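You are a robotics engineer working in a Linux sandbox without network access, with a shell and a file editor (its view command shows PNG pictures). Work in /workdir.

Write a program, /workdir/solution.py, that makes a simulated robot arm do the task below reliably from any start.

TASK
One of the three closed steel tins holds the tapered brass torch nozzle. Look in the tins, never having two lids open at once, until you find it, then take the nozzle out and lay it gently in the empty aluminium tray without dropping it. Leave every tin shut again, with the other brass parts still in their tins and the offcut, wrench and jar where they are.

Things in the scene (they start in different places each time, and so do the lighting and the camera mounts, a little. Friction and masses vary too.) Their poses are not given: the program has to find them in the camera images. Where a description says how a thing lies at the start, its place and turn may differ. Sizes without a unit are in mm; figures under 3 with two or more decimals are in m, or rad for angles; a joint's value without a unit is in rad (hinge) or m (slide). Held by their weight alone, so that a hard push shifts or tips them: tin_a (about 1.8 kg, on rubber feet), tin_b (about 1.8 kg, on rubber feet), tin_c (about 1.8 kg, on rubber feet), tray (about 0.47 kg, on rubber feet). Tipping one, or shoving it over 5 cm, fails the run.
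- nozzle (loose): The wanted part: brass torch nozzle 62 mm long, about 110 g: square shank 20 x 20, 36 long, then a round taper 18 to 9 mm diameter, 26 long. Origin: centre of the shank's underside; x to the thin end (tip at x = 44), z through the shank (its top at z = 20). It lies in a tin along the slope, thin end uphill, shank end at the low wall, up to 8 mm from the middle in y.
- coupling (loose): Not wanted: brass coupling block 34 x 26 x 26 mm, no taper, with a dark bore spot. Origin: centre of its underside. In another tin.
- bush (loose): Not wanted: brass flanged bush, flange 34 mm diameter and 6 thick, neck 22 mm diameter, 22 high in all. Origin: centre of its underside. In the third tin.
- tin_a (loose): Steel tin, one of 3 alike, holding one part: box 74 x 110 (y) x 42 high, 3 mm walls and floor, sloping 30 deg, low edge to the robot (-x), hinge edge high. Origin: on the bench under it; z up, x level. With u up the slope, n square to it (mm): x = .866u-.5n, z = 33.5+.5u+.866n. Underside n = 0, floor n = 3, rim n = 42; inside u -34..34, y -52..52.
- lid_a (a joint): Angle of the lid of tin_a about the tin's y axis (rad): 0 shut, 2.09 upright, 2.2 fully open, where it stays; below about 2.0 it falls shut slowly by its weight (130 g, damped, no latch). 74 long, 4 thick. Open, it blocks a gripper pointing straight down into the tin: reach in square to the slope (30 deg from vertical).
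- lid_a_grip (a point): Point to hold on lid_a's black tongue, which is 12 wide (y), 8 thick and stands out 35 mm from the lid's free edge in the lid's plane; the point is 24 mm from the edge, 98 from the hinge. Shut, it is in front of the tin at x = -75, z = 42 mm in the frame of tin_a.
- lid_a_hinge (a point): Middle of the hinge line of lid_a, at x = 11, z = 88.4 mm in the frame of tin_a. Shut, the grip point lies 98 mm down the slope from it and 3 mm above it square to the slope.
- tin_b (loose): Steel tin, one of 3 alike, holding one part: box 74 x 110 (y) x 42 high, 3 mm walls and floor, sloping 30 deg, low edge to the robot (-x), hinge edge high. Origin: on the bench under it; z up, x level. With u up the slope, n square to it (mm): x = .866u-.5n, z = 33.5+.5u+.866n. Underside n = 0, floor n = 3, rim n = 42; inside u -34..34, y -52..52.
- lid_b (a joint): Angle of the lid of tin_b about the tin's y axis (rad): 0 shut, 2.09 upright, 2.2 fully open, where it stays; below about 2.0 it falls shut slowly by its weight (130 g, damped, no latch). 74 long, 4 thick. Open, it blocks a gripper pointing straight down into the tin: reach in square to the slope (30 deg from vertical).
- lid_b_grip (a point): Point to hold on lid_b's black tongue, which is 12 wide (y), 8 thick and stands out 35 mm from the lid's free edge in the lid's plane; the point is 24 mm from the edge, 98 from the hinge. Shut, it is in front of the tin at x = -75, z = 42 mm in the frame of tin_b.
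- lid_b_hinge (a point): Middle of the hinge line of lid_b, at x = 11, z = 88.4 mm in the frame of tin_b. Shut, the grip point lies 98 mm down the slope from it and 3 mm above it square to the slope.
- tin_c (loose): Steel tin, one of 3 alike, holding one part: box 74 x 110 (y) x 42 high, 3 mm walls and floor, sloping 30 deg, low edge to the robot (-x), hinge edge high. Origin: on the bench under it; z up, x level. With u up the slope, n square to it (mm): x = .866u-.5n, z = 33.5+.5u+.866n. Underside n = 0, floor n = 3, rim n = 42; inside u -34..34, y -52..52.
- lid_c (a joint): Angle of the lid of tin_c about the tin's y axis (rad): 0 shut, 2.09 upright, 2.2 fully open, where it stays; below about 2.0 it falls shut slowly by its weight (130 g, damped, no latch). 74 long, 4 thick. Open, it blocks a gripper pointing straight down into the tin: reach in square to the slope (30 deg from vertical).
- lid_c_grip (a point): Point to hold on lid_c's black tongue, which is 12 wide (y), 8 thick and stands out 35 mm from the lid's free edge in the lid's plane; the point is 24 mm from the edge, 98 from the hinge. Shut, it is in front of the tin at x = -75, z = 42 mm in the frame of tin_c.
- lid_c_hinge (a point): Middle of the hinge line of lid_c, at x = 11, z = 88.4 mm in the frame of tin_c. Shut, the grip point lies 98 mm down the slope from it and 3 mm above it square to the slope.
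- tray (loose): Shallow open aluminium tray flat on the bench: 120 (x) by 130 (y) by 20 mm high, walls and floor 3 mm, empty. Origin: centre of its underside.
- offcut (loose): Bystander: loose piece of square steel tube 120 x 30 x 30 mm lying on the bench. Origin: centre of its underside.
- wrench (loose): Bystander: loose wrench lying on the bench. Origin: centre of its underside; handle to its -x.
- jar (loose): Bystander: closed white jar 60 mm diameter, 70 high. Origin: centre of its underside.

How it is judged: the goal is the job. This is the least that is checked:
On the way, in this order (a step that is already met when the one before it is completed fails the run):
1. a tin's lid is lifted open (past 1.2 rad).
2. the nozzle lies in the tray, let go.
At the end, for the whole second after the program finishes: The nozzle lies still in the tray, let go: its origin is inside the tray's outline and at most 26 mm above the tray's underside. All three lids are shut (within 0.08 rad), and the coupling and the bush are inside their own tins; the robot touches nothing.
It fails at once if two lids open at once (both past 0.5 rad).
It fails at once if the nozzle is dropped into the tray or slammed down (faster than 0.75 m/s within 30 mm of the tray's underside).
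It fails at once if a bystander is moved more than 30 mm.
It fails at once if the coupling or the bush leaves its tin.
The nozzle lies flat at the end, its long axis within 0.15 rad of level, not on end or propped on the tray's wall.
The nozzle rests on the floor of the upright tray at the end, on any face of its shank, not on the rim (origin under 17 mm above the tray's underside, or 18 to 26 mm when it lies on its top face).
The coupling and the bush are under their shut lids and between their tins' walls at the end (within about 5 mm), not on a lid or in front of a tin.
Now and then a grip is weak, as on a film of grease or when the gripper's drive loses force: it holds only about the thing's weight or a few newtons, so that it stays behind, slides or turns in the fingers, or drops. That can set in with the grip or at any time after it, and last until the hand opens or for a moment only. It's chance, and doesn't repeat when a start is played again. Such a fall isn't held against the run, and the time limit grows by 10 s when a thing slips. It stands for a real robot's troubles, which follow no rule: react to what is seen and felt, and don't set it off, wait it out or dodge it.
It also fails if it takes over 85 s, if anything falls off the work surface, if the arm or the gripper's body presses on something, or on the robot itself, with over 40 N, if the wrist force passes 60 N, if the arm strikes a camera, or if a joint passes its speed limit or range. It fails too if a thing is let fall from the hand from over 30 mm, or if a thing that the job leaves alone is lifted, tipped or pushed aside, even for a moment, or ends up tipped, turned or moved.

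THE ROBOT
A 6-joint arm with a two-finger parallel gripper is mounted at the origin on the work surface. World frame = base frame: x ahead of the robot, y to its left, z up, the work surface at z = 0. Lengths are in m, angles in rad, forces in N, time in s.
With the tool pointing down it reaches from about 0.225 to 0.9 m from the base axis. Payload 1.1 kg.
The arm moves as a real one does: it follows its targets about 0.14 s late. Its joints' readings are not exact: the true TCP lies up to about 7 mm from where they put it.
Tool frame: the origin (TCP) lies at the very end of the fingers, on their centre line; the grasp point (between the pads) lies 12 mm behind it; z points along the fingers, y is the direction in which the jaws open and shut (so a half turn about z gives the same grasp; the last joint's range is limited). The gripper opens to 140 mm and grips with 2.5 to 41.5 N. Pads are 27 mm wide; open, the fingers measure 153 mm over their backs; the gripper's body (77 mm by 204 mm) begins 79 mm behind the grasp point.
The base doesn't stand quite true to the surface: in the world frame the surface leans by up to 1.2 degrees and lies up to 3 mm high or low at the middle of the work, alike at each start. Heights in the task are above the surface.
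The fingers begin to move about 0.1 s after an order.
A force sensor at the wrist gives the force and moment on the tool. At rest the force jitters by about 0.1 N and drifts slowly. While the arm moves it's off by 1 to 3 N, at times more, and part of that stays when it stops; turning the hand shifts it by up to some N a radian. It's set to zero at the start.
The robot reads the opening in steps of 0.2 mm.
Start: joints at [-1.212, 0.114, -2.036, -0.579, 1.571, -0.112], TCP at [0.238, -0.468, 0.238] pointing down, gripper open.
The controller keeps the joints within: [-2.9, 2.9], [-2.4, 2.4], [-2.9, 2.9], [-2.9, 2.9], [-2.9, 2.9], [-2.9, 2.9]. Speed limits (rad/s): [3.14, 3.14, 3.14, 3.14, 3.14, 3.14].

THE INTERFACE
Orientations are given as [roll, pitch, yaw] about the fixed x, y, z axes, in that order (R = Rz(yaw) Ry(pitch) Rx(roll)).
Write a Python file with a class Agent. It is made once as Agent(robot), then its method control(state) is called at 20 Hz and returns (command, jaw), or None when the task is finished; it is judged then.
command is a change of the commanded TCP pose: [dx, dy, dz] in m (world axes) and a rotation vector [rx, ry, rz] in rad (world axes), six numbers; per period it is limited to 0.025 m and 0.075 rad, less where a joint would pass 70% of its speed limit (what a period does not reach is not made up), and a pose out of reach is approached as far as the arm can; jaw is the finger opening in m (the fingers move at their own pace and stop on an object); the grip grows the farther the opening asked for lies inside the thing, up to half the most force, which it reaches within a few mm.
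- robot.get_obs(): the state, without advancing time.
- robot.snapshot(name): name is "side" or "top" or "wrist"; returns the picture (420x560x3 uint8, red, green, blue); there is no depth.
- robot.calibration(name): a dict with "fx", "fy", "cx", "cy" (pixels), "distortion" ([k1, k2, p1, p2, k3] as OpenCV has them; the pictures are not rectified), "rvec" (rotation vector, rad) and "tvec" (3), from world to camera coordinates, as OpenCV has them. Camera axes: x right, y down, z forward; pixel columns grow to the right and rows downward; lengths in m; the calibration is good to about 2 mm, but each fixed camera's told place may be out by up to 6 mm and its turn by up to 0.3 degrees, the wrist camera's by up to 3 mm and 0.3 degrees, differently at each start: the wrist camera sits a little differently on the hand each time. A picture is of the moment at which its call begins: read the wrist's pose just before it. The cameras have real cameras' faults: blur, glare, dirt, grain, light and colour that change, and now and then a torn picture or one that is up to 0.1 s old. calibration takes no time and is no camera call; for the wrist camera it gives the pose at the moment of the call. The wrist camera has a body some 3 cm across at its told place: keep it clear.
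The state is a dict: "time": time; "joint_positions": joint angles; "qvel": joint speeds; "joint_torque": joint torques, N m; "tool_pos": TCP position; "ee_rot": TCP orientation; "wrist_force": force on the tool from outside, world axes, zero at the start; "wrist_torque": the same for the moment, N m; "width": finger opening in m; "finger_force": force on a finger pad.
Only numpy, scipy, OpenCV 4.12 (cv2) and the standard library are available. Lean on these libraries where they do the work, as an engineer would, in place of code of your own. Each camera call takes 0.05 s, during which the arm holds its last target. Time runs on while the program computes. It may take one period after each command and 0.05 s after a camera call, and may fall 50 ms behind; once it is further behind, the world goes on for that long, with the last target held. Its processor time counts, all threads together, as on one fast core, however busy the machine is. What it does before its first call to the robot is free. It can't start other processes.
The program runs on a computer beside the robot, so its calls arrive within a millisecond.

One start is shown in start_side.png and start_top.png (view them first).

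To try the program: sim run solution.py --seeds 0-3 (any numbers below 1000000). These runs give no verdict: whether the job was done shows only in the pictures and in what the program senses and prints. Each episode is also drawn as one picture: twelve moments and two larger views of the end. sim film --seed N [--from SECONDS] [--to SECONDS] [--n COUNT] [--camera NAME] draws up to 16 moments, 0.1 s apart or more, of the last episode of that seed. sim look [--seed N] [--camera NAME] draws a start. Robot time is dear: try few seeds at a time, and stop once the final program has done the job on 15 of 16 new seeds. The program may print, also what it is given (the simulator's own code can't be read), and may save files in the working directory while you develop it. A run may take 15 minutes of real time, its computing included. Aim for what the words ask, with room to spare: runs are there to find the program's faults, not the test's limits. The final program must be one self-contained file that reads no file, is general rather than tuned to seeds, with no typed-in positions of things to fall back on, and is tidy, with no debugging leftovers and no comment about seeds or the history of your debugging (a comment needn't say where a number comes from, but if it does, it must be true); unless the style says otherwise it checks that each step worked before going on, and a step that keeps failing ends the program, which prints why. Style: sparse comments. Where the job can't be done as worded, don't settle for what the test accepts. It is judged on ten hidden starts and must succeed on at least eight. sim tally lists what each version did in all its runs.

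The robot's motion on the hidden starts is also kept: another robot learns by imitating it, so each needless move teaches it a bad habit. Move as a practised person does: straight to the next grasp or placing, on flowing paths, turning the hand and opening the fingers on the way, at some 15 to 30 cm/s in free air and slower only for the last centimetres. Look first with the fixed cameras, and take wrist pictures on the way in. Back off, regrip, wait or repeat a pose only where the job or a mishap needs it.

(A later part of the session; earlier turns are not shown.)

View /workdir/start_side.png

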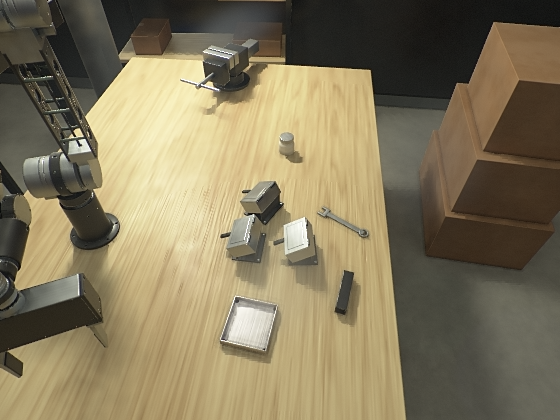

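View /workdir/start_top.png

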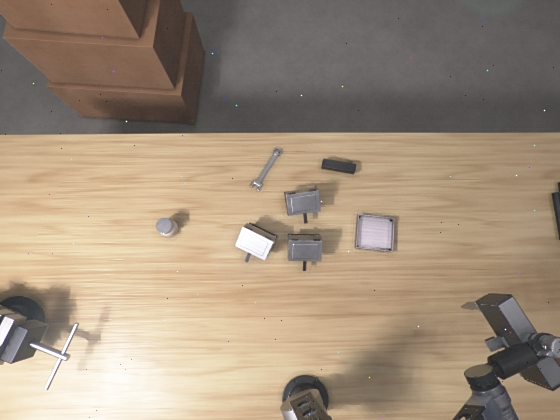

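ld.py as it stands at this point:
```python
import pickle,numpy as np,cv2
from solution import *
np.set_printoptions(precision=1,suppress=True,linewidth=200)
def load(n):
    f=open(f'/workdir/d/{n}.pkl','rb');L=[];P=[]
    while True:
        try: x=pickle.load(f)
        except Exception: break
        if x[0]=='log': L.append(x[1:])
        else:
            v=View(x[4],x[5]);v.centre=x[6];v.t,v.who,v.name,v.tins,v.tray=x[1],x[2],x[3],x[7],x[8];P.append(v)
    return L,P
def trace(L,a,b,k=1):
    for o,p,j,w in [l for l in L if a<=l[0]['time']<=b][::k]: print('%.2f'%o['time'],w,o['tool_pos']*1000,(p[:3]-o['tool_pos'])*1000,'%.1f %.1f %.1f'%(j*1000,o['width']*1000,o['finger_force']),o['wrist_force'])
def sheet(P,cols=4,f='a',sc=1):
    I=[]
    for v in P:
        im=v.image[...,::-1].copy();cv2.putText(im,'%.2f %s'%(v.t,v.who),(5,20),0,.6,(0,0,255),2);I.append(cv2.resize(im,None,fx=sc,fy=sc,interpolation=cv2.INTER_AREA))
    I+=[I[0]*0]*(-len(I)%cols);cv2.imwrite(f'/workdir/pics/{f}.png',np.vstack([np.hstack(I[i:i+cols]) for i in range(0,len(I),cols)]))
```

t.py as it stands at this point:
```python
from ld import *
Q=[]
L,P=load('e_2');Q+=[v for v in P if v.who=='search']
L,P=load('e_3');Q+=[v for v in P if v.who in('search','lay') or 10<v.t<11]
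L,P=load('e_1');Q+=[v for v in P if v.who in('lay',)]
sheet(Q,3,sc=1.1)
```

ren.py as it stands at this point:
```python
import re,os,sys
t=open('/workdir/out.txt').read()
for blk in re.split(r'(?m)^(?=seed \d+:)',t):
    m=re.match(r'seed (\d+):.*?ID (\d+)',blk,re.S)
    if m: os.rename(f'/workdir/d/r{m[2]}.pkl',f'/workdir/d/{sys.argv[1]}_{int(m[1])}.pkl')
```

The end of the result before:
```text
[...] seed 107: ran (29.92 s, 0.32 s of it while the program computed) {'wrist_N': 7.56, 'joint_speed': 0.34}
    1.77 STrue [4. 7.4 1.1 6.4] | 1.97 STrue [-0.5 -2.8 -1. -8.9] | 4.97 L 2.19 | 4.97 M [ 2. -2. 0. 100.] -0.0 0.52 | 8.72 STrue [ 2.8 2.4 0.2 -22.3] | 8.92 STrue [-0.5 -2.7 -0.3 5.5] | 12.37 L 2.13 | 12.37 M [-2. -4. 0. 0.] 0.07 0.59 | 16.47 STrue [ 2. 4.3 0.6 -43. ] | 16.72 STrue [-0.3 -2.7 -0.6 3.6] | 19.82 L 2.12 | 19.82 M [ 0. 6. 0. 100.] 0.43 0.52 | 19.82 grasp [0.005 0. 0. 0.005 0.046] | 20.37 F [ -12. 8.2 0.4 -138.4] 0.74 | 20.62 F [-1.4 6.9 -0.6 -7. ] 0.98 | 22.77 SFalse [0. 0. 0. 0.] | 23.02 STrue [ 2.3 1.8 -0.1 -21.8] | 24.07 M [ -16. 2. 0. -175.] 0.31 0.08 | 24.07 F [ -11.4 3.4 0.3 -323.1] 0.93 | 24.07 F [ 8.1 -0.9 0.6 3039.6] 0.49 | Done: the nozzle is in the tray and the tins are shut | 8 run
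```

```bash
cd /workdir; cat > t.py <<'E'
from ld import *
Q=[]
for s in (100,101,103):
    L,P=load(f'f_{s}');i=[k for k,v in enumerate(P) if v.who=='lay'][0];Q+=P[i-2:i+1]
sheet(Q,3,sc=.9)
for s in range(100,108):
    L,P=load(f'f_{s}');o,p,j,w=max(L,key=lambda l:np.linalg.norm(l[0]['wrist_force']));q=np.array([l[0]['joint_positions'] for l in L])
    c=[l for l in L if 'lay/release' in l[3]][0]
    print(s,'%.2f'%o['time'],w,o['wrist_force'],o['tool_pos']*1000,q.min(0),q.max(0),'touch',c[0]['tool_pos'][2].round(4),c[0]['wrist_force'][2].round(1),round(P[-1].tray[2],4))
L,P=load('f_103');trace(L,6,10.8,5);print(P[-1].tins[0][0]*1000,P[-1].tray*1000)
E
python3 t.py
cat > ends.py <<'E'
import re,cv2,numpy as np,sys
t=open('/workdir/out.txt').read();I=[]
for s,f in re.findall(r'seed (\d+) drawn, picture: (\S+)',t):
    im=cv2.imread(f)[675:];a=im[90:340,720:1090].copy();a=cv2.resize(a,None,fx=1.3,fy=1.3,interpolation=cv2.INTER_CUBIC);cv2.putText(a,s,(5,25),0,.8,(0,0,255),2);I.append(a)
I+=[I[0]*0]*(-len(I)%4);cv2.imwrite('/workdir/pics/b.png',np.vstack([np.hstack(I[i:i+4]) for i in range(0,len(I),4)]));print(len(I))
E
python3 ends.py; tail -9 out.txt
```

View /workdir/pics/a.png

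View /workdir/pics/b.png

```text
100 27.14 move_lid/swing [-4.  -4.8 13.4] [483.4 365.6 166.5] [-1.2  0.1 -2.4 -1.8  1.3 -0.5] [ 0.7  0.8 -1.9 -0.6  1.8  0.6] touch 0.0116 5.7 0.0032
101 16.49 transfer/lay/release/wait [-3.   0.6 12.5] [495.8 -96.5  12.2] [-1.2  0.1 -2.5 -2.   1.4 -0.8] [ 0.2  0.8 -2.  -0.6  1.9  0.3] touch 0.0123 10.0 0.0027
102 6.79 move_lid/swing [-3.5  6.5  4.7] [ 623.6 -136.8  138. ] [-1.2  0.1 -2.4 -2.   1.5 -0.2] [-0.   0.8 -1.9 -0.6  1.7  0.2] touch 0.013 4.1 0.0031
103 2.73 move_lid/take_tongue/wait [-4.6  6.2  6.1] [ 444.7 -414.8   31.3] [-1.2  0.1 -2.5 -1.5  1.6 -1.1] [ 0.6  0.8 -1.8 -0.6  2.   0.4] touch 0.0121 3.3 0.0041
104 9.21 transfer/lay/release/wait [-1.3  0.7  8.6] [ 577.3 -351.2   12.7] [-1.2  0.  -2.4 -2.   1.6 -0.1] [-0.4  0.8 -1.8 -0.6  1.6  0.1] touch 0.0127 7.8 0.0031
105 14.03 move_lid/let_go_shut/release/wait [-8.5  1.2 10.5] [618.4 -36.1  36.9] [-1.2  0.1 -2.3 -1.8  1.4 -0.9] [ 0.4  0.9 -1.7 -0.6  1.9  0.4] touch 0.0119 7.4 0.0023
106 3.86 move_lid/swing [ 4.7  1.7 -4.9] [ 456.6 -128.8  131.7] [-1.2 -0.  -2.6 -2.2  1.6 -0.3] [-0.4  0.8 -1.7 -0.6  1.7 -0.1] touch 0.012 4.8 0.0033
107 3.47 move_lid/swing [ 6.1 -0.6 -5.8] [ 519.2 -313.9  102. ] [-1.2  0.1 -2.4 -1.7  1.3 -0.9] [ 0.5  0.8 -1.8 -0.6  2.   0.6] touch 0.0121 5.1 0.0025
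6.03 transfer/pick/approach [ 493.1 -403.5   47.6] [ 6.5 -0.  -7.9] 46.0 45.9 0.0 [ 0.6 -0.5 -0.7]
6.28 transfer/pick/wait [ 499.4 -403.8   40.3] [ 0.5  0.3 -1.2] 12.0 41.2 0.0 [-0.3  0.1  0.4]
6.53 transfer/lay [ 499.9 -404.    40.4] [-4.9 -0.2  7.4] 12.0 19.8 20.7 [-0.4 -0.  -0.8]
6.78 transfer/lay [ 489.5 -403.9   58.3] [-20.6   5.8  36.2] 12.0 19.8 20.7 [ 0.2 -0.9  0.4]
7.03 transfer/lay [ 465.3 -387.9  105.2] [-7.8 46.1 15.1] 12.0 19.8 20.7 [ 0.5 -1.5 -0.3]
7.28 transfer/lay [ 457.3 -325.2  124.3] [-0.5 52.1  4.2] 12.0 19.8 20.7 [ 0.4  0.3 -1.2]
7.53 transfer/lay [ 457.4 -256.1  130.7] [ 1.  52.   1.8] 12.0 19.8 20.7 [-0.8 -0.1  0.1]
7.78 transfer/lay [ 459.5 -187.   134.2] [ 1.6 51.9  0.8] 12.0 19.8 20.7 [ 1.4 -1.1  1. ]
8.03 transfer/lay [ 462.6 -118.1  136.8] [ 1.4 52.1 -0.2] 12.0 19.8 20.7 [-0.7  0.   0.5]
8.28 transfer/lay [465.  -48.8 137.7] [ 2.2 51.8  0.2] 12.0 19.8 20.7 [-0.6 -0.4 -0.9]
8.53 transfer/lay [467.8  20.3 138.7] [ 2.6 51.8  0.3] 12.0 19.8 20.7 [-0.   2.3  0. ]
8.78 transfer/lay [471.3  89.2 140.6] [ 2.3 51.9 -1.2] 12.0 19.8 20.7 [ 0.1  0.3 -0.3]
9.03 transfer/lay [474.5 158.2 140.7] [ 2.3 52.  -2.6] 12.0 19.8 20.7 [0.9 0.4 0.2]
9.28 transfer/lay [477.8 227.1 138.6] [ 2.2 52.  -5.6] 12.0 19.8 20.7 [ 1.1 -0.1 -0.8]
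9.53 transfer/lay [481.3 295.6 131.9] [  1.8  50.2 -15.4] 12.0 19.8 20.7 [ 0.2 -2.6 -3.2]
9.82 transfer/lay [484.1 363.3 102.7] [  0.7  19.2 -47. ] 12.0 19.8 20.7 [-1.5  0.8  1.1]
10.12 transfer/lay [483.5 381.4  42.6] [  1.3   2.5 -17.7] 12.0 19.8 20.7 [ 0.5  0.6 -1.3]
10.38 transfer/lay [485.2 383.3  23.7] [-0.4  0.6 -7.5] 12.0 19.8 20.7 [ 0.   1.1 -1.1]
10.62 transfer/lay [485.2 383.8  15.7] [-0.4  0.1 -4.6] 12.0 19.8 20.7 [-0.4  0.3 -1. ]
[ 513.7 -403.9    4.1  150.9] [ 492.7  385.1    4.1 -200. ]
8
seed 100 drawn, picture: /workdir/pics/film_70_100.png
seed 101 drawn, picture: /workdir/pics/film_70_101.png
seed 102 drawn, picture: /workdir/pics/film_70_102.png
seed 103 drawn, picture: /workdir/pics/film_70_103.png
seed 104 drawn, picture: /workdir/pics/film_70_104.png
seed 105 drawn, picture: /workdir/pics/film_70_105.png
seed 106 drawn, picture: /workdir/pics/film_70_106.png
seed 107 drawn, picture: /workdir/pics/film_70_107.png
8 run
```

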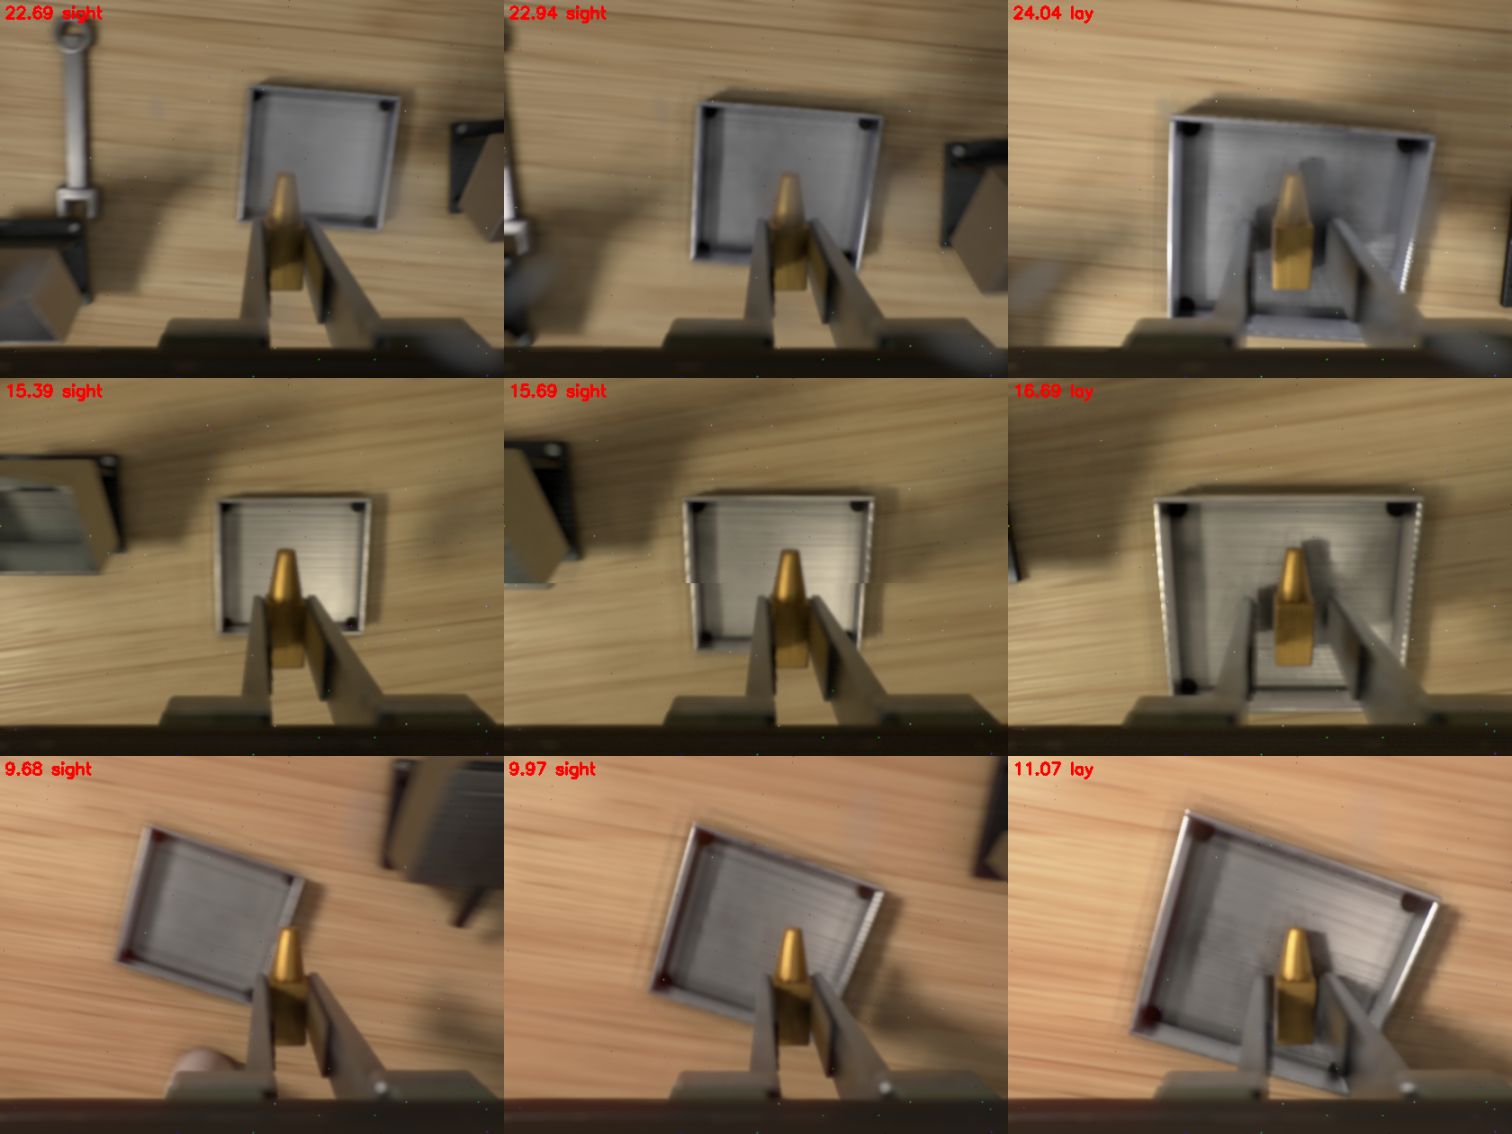

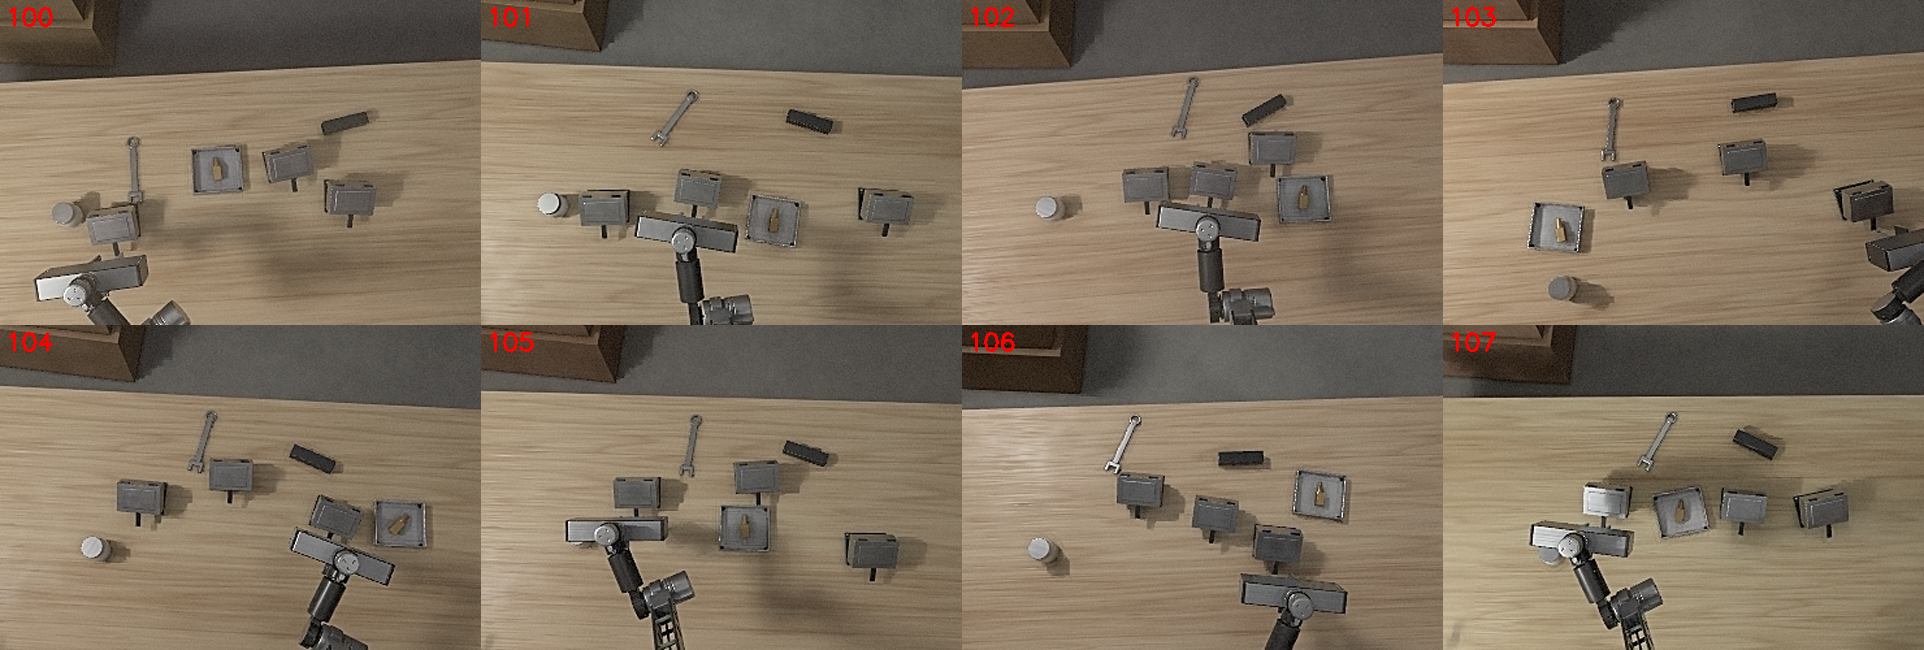

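```bash
cd /workdir; cat > t.py <<'E'
from ld import *
def sw(f,a,b):
    L,P=load(f);t=[v for v in P if v.t<a][-1].tins
    for o,p,j,w in [l for l in L if a<=l[0]['time']<=b][::2]:
        T=min(t,key=lambda t:np.linalg.norm(t[0][:2]-p[:2]))[0];R=turn(T[3]);h=place(T,on_lid(0,0,0,0))
        g=(o['tool_pos']-Rotation.from_euler('xyz',o['ee_rot']).apply([0,0,.012])-h)@R;c=(back(p,.012)[:3]-h)@R;F=o['wrist_force']@R
        r=g[[0,2]]/np.hypot(g[0],g[2])
        print('%.2f th %.2f r %.1f cmd r %.1f y %.1f cmd %.1f | Fr %.1f Ft %.1f Fy %.1f  grip %.1f'%(o['time'],np.arctan2(g[2],-g[0])+SLOPE-.03,np.hypot(g[0],g[2])*1000,np.hypot(c[0],c[2])*1000,g[1]*1000,c[1]*1000,F[[0,2]]@r,F[0]*r[1]-F[2]*r[0],F[1],o['finger_force']))
    print()
sw('f_100',26.3,28.4);sw('f_100',2.6,4.6);sw('f_107',2.8,4.7)
for s in range(100,108):
    L,P=load(f'f_{s}');i=[k for k,v in enumerate(P) if v.who=='lay'][0]
    print(s,[((v.fit(TRAY_RIM,v.tray,[.018,.018,.014,.14])[0]-P[i].tray)*1000).round().tolist()+[round(v.fit(TRAY_RIM,v.tray,[.018,.018,.014,.14])[1].item(),2)] for v in P[i-2:i+1]])
E
python3 t.py
```

```text
26.34 th 2.14 r 98.7 cmd r 98.0 y -0.2 cmd -0.0 | Fr 0.4 Ft 0.4 Fy 0.5  grip 0.0
26.44 th 2.14 r 98.8 cmd r 98.0 y -0.2 cmd -0.0 | Fr -0.0 Ft 0.4 Fy 0.4  grip 0.0
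26.54 th 2.14 r 98.9 cmd r 98.0 y 0.3 cmd -0.0 | Fr -1.1 Ft 0.5 Fy 3.6  grip 1.6
26.64 th 2.14 r 98.9 cmd r 98.0 y 0.4 cmd 0.2 | Fr -1.5 Ft 0.3 Fy 3.5  grip 6.5
26.74 th 2.11 r 99.0 cmd r 98.0 y 0.4 cmd 0.5 | Fr 1.2 Ft 2.4 Fy 4.9  grip 6.9
26.84 th 2.02 r 99.4 cmd r 98.0 y 0.4 cmd 0.9 | Fr 2.2 Ft 2.7 Fy 3.4  grip 6.8
26.94 th 1.86 r 100.1 cmd r 98.1 y 0.5 cmd 1.3 | Fr 4.3 Ft 2.4 Fy 0.6  grip 6.9
27.04 th 1.70 r 100.6 cmd r 98.5 y 0.6 cmd 1.4 | Fr 9.5 Ft 2.9 Fy -0.4  grip 7.1
27.14 th 1.53 r 100.3 cmd r 99.4 y 0.6 cmd 1.4 | Fr 13.8 Ft 3.1 Fy -4.5  grip 7.2
27.24 th 1.34 r 99.9 cmd r 100.6 y 0.5 cmd 1.0 | Fr 11.1 Ft 1.8 Fy -4.9  grip 7.2
27.34 th 1.15 r 100.1 cmd r 101.0 y 0.3 cmd 0.6 | Fr 6.9 Ft 0.4 Fy -1.7  grip 7.1
27.44 th 0.96 r 100.5 cmd r 101.1 y 0.2 cmd 0.4 | Fr 5.9 Ft 1.2 Fy -2.0  grip 6.8
27.54 th 0.77 r 100.7 cmd r 101.2 y 0.1 cmd 0.2 | Fr 5.5 Ft 0.8 Fy 1.4  grip 6.6
27.64 th 0.59 r 100.9 cmd r 101.3 y 0.1 cmd 0.2 | Fr 4.2 Ft 0.7 Fy 1.9  grip 6.6
27.74 th 0.41 r 101.1 cmd r 101.4 y 0.1 cmd 0.1 | Fr 4.0 Ft 0.8 Fy 1.7  grip 6.7
27.84 th 0.26 r 101.9 cmd r 101.6 y 0.1 cmd 0.1 | Fr 0.2 Ft 0.4 Fy 2.1  grip 6.6
27.94 th 0.16 r 102.4 cmd r 101.8 y 0.2 cmd 0.2 | Fr 0.9 Ft 0.7 Fy 1.7  grip 6.7
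28.04 th 0.10 r 102.6 cmd r 101.9 y 0.2 cmd 0.3 | Fr 1.1 Ft -0.2 Fy 1.3  grip 6.7
28.14 th 0.06 r 102.7 cmd r 101.9 y 0.2 cmd 0.3 | Fr 2.1 Ft 0.3 Fy 2.4  grip 6.7
28.24 th 0.05 r 101.8 cmd r 101.9 y -0.2 cmd 0.3 | Fr -0.2 Ft -0.3 Fy 0.6  grip 0.0
28.39 th 0.05 r 100.7 cmd r 100.5 y -0.4 cmd 0.3 | Fr -0.6 Ft 0.1 Fy 0.3  grip 0.0

2.64 th 0.01 r 97.0 cmd r 98.1 y -0.5 cmd -1.1 | Fr 0.1 Ft 0.2 Fy 0.4  grip 0.0
2.74 th 0.01 r 96.8 cmd r 98.1 y -0.6 cmd -1.1 | Fr -0.3 Ft 0.3 Fy 0.2  grip 0.0
2.84 th 0.01 r 96.8 cmd r 98.1 y -0.7 cmd -1.1 | Fr -0.4 Ft 3.2 Fy 0.8  grip 7.6
2.94 th 0.02 r 96.8 cmd r 98.3 y -0.7 cmd -1.1 | Fr -1.6 Ft -1.3 Fy 1.5  grip 7.7
3.04 th 0.07 r 97.0 cmd r 98.6 y -0.6 cmd -1.1 | Fr -3.6 Ft -2.5 Fy 0.7  grip 7.5
3.14 th 0.21 r 97.2 cmd r 99.0 y -0.6 cmd -1.0 | Fr -3.8 Ft -0.8 Fy 1.5  grip 7.3
3.24 th 0.38 r 97.5 cmd r 99.3 y -0.5 cmd -1.0 | Fr -4.1 Ft -2.0 Fy 2.7  grip 7.1
3.34 th 0.56 r 97.9 cmd r 99.7 y -0.5 cmd -0.9 | Fr -3.5 Ft -2.4 Fy 4.6  grip 7.0
3.44 th 0.73 r 98.6 cmd r 100.1 y -0.3 cmd -0.6 | Fr -5.3 Ft -1.7 Fy 1.2  grip 7.1
3.54 th 0.90 r 99.6 cmd r 99.9 y -0.3 cmd -0.4 | Fr -6.4 Ft -0.8 Fy 2.9  grip 7.0
3.64 th 1.06 r 100.0 cmd r 99.3 y -0.3 cmd -0.3 | Fr -2.0 Ft -0.7 Fy 2.9  grip 6.9
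3.74 th 1.23 r 99.6 cmd r 98.9 y -0.2 cmd -0.2 | Fr 0.7 Ft -2.1 Fy 5.2  grip 6.8
3.84 th 1.41 r 98.9 cmd r 98.7 y -0.3 cmd 0.1 | Fr 0.3 Ft -1.2 Fy 3.7  grip 6.7
3.94 th 1.59 r 98.8 cmd r 98.4 y -0.2 cmd 0.5 | Fr -2.2 Ft -1.5 Fy 4.6  grip 6.7
4.04 th 1.76 r 98.7 cmd r 98.0 y -0.1 cmd 0.9 | Fr -1.3 Ft -0.8 Fy 4.1  grip 6.7
4.14 th 1.91 r 98.6 cmd r 97.7 y -0.1 cmd 1.3 | Fr 0.5 Ft -0.4 Fy 3.1  grip 6.8
4.24 th 2.02 r 98.5 cmd r 97.4 y -0.0 cmd 1.6 | Fr 0.9 Ft -0.2 Fy 1.9  grip 6.9
4.34 th 2.10 r 98.4 cmd r 97.3 y 0.0 cmd 1.7 | Fr 2.3 Ft 0.2 Fy 0.6  grip 7.0
4.44 th 2.14 r 98.3 cmd r 97.3 y 0.1 cmd 1.7 | Fr 0.8 Ft -0.8 Fy -0.4  grip 7.1
4.54 th 2.16 r 98.3 cmd r 97.3 y 0.2 cmd 1.7 | Fr 1.0 Ft -0.6 Fy -1.9  grip 7.1

2.82 th 0.01 r 97.2 cmd r 98.1 y -0.3 cmd -0.3 | Fr 0.9 Ft 4.5 Fy 6.0  grip 2.8
2.92 th 0.01 r 97.2 cmd r 98.3 y -0.1 cmd 0.1 | Fr 0.2 Ft 4.4 Fy 3.9  grip 9.4
3.02 th 0.03 r 97.2 cmd r 98.8 y 0.0 cmd 0.5 | Fr -1.1 Ft -4.0 Fy -0.8  grip 10.2
3.12 th 0.14 r 97.2 cmd r 99.6 y 0.1 cmd 0.7 | Fr -1.7 Ft -3.4 Fy -2.1  grip 10.0
3.22 th 0.30 r 97.2 cmd r 100.5 y 0.2 cmd 0.7 | Fr -2.7 Ft -1.1 Fy -0.4  grip 9.5
3.32 th 0.48 r 97.5 cmd r 101.5 y 0.3 cmd 0.7 | Fr -5.1 Ft -3.0 Fy 1.1  grip 9.3
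3.42 th 0.66 r 98.3 cmd r 102.2 y 0.4 cmd 0.6 | Fr -6.6 Ft -4.2 Fy -0.4  grip 8.8
3.52 th 0.83 r 100.2 cmd r 102.6 y 0.6 cmd 0.6 | Fr -6.5 Ft -2.8 Fy -2.8  grip 8.5
3.62 th 0.98 r 101.8 cmd r 101.9 y 0.5 cmd 0.3 | Fr -7.6 Ft -2.8 Fy -1.3  grip 7.2
3.72 th 1.14 r 102.3 cmd r 101.0 y 0.5 cmd 0.1 | Fr -6.5 Ft -0.1 Fy -0.5  grip 6.9
3.82 th 1.30 r 101.3 cmd r 100.2 y 0.4 cmd -0.1 | Fr -6.0 Ft -1.3 Fy 0.3  grip 6.8
3.92 th 1.48 r 100.7 cmd r 99.5 y 0.2 cmd -0.2 | Fr -1.6 Ft -1.1 Fy 2.4  grip 6.7
4.02 th 1.65 r 100.2 cmd r 98.9 y 0.0 cmd -0.3 | Fr -0.7 Ft -1.6 Fy 3.2  grip 6.6
4.12 th 1.82 r 99.7 cmd r 98.4 y -0.1 cmd -0.2 | Fr 0.6 Ft -0.8 Fy 4.1  grip 6.7
4.22 th 1.95 r 99.2 cmd r 97.9 y -0.2 cmd 0.1 | Fr 0.7 Ft -0.6 Fy 5.1  grip 6.8
4.32 th 2.05 r 98.8 cmd r 97.6 y -0.3 cmd 0.5 | Fr 0.9 Ft 0.1 Fy 3.4  grip 6.9
4.42 th 2.10 r 98.5 cmd r 97.5 y -0.2 cmd 0.8 | Fr 0.6 Ft -0.4 Fy 2.0  grip 7.0
4.52 th 2.13 r 98.4 cmd r 97.5 y -0.2 cmd 0.9 | Fr 0.6 Ft -0.2 Fy 1.3  grip 7.0
4.62 th 2.13 r 98.4 cmd r 97.5 y -0.2 cmd 0.9 | Fr 0.7 Ft -0.3 Fy 0.7  grip 7.0

100 [[6.0, -14.0, -7.0, -33.0, 0.56], [0.0, -0.0, -2.0, 0.0, 0.74], [-3.0, -0.0, -1.0, 6.0, 0.74]]
101 [[2.0, 2.0, -4.0, -51.0, 0.55], [1.0, 1.0, -19.0, -54.0, 0.55], [6.0, -0.0, -5.0, -40.0, 0.49]]
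102 [[0.0, 1.0, 6.0, -3.0, 0.55], [-0.0, -0.0, -0.0, 0.0, 0.72], [-0.0, -0.0, -0.0, 3.0, 0.64]]
103 [[9.0, 9.0, -1.0, 38.0, 0.54], [8.0, 11.0, 3.0, 37.0, 0.54], [9.0, 11.0, -2.0, 39.0, 0.64]]
104 [[0.0, 0.0, 2.0, 3.0, 0.72], [0.0, 0.0, 1.0, 0.0, 0.7], [-0.0, -0.0, 1.0, 2.0, 0.57]]
105 [[-4.0, -7.0, -3.0, -26.0, 0.39], [-1.0, -0.0, -5.0, 0.0, 0.66], [-1.0, 0.0, 4.0, 5.0, 0.65]]
106 [[0.0, 1.0, -1.0, -0.0, 0.86], [-0.0, -0.0, 0.0, 0.0, 0.71], [-0.0, -0.0, -1.0, 1.0, 0.75]]
107 [[-2.0, -1.0, -2.0, 0.0, 0.51], [1.0, -1.0, -8.0, 0.0, 0.71], [-0.0, -4.0, -13.0, 2.0, 0.7]]
```

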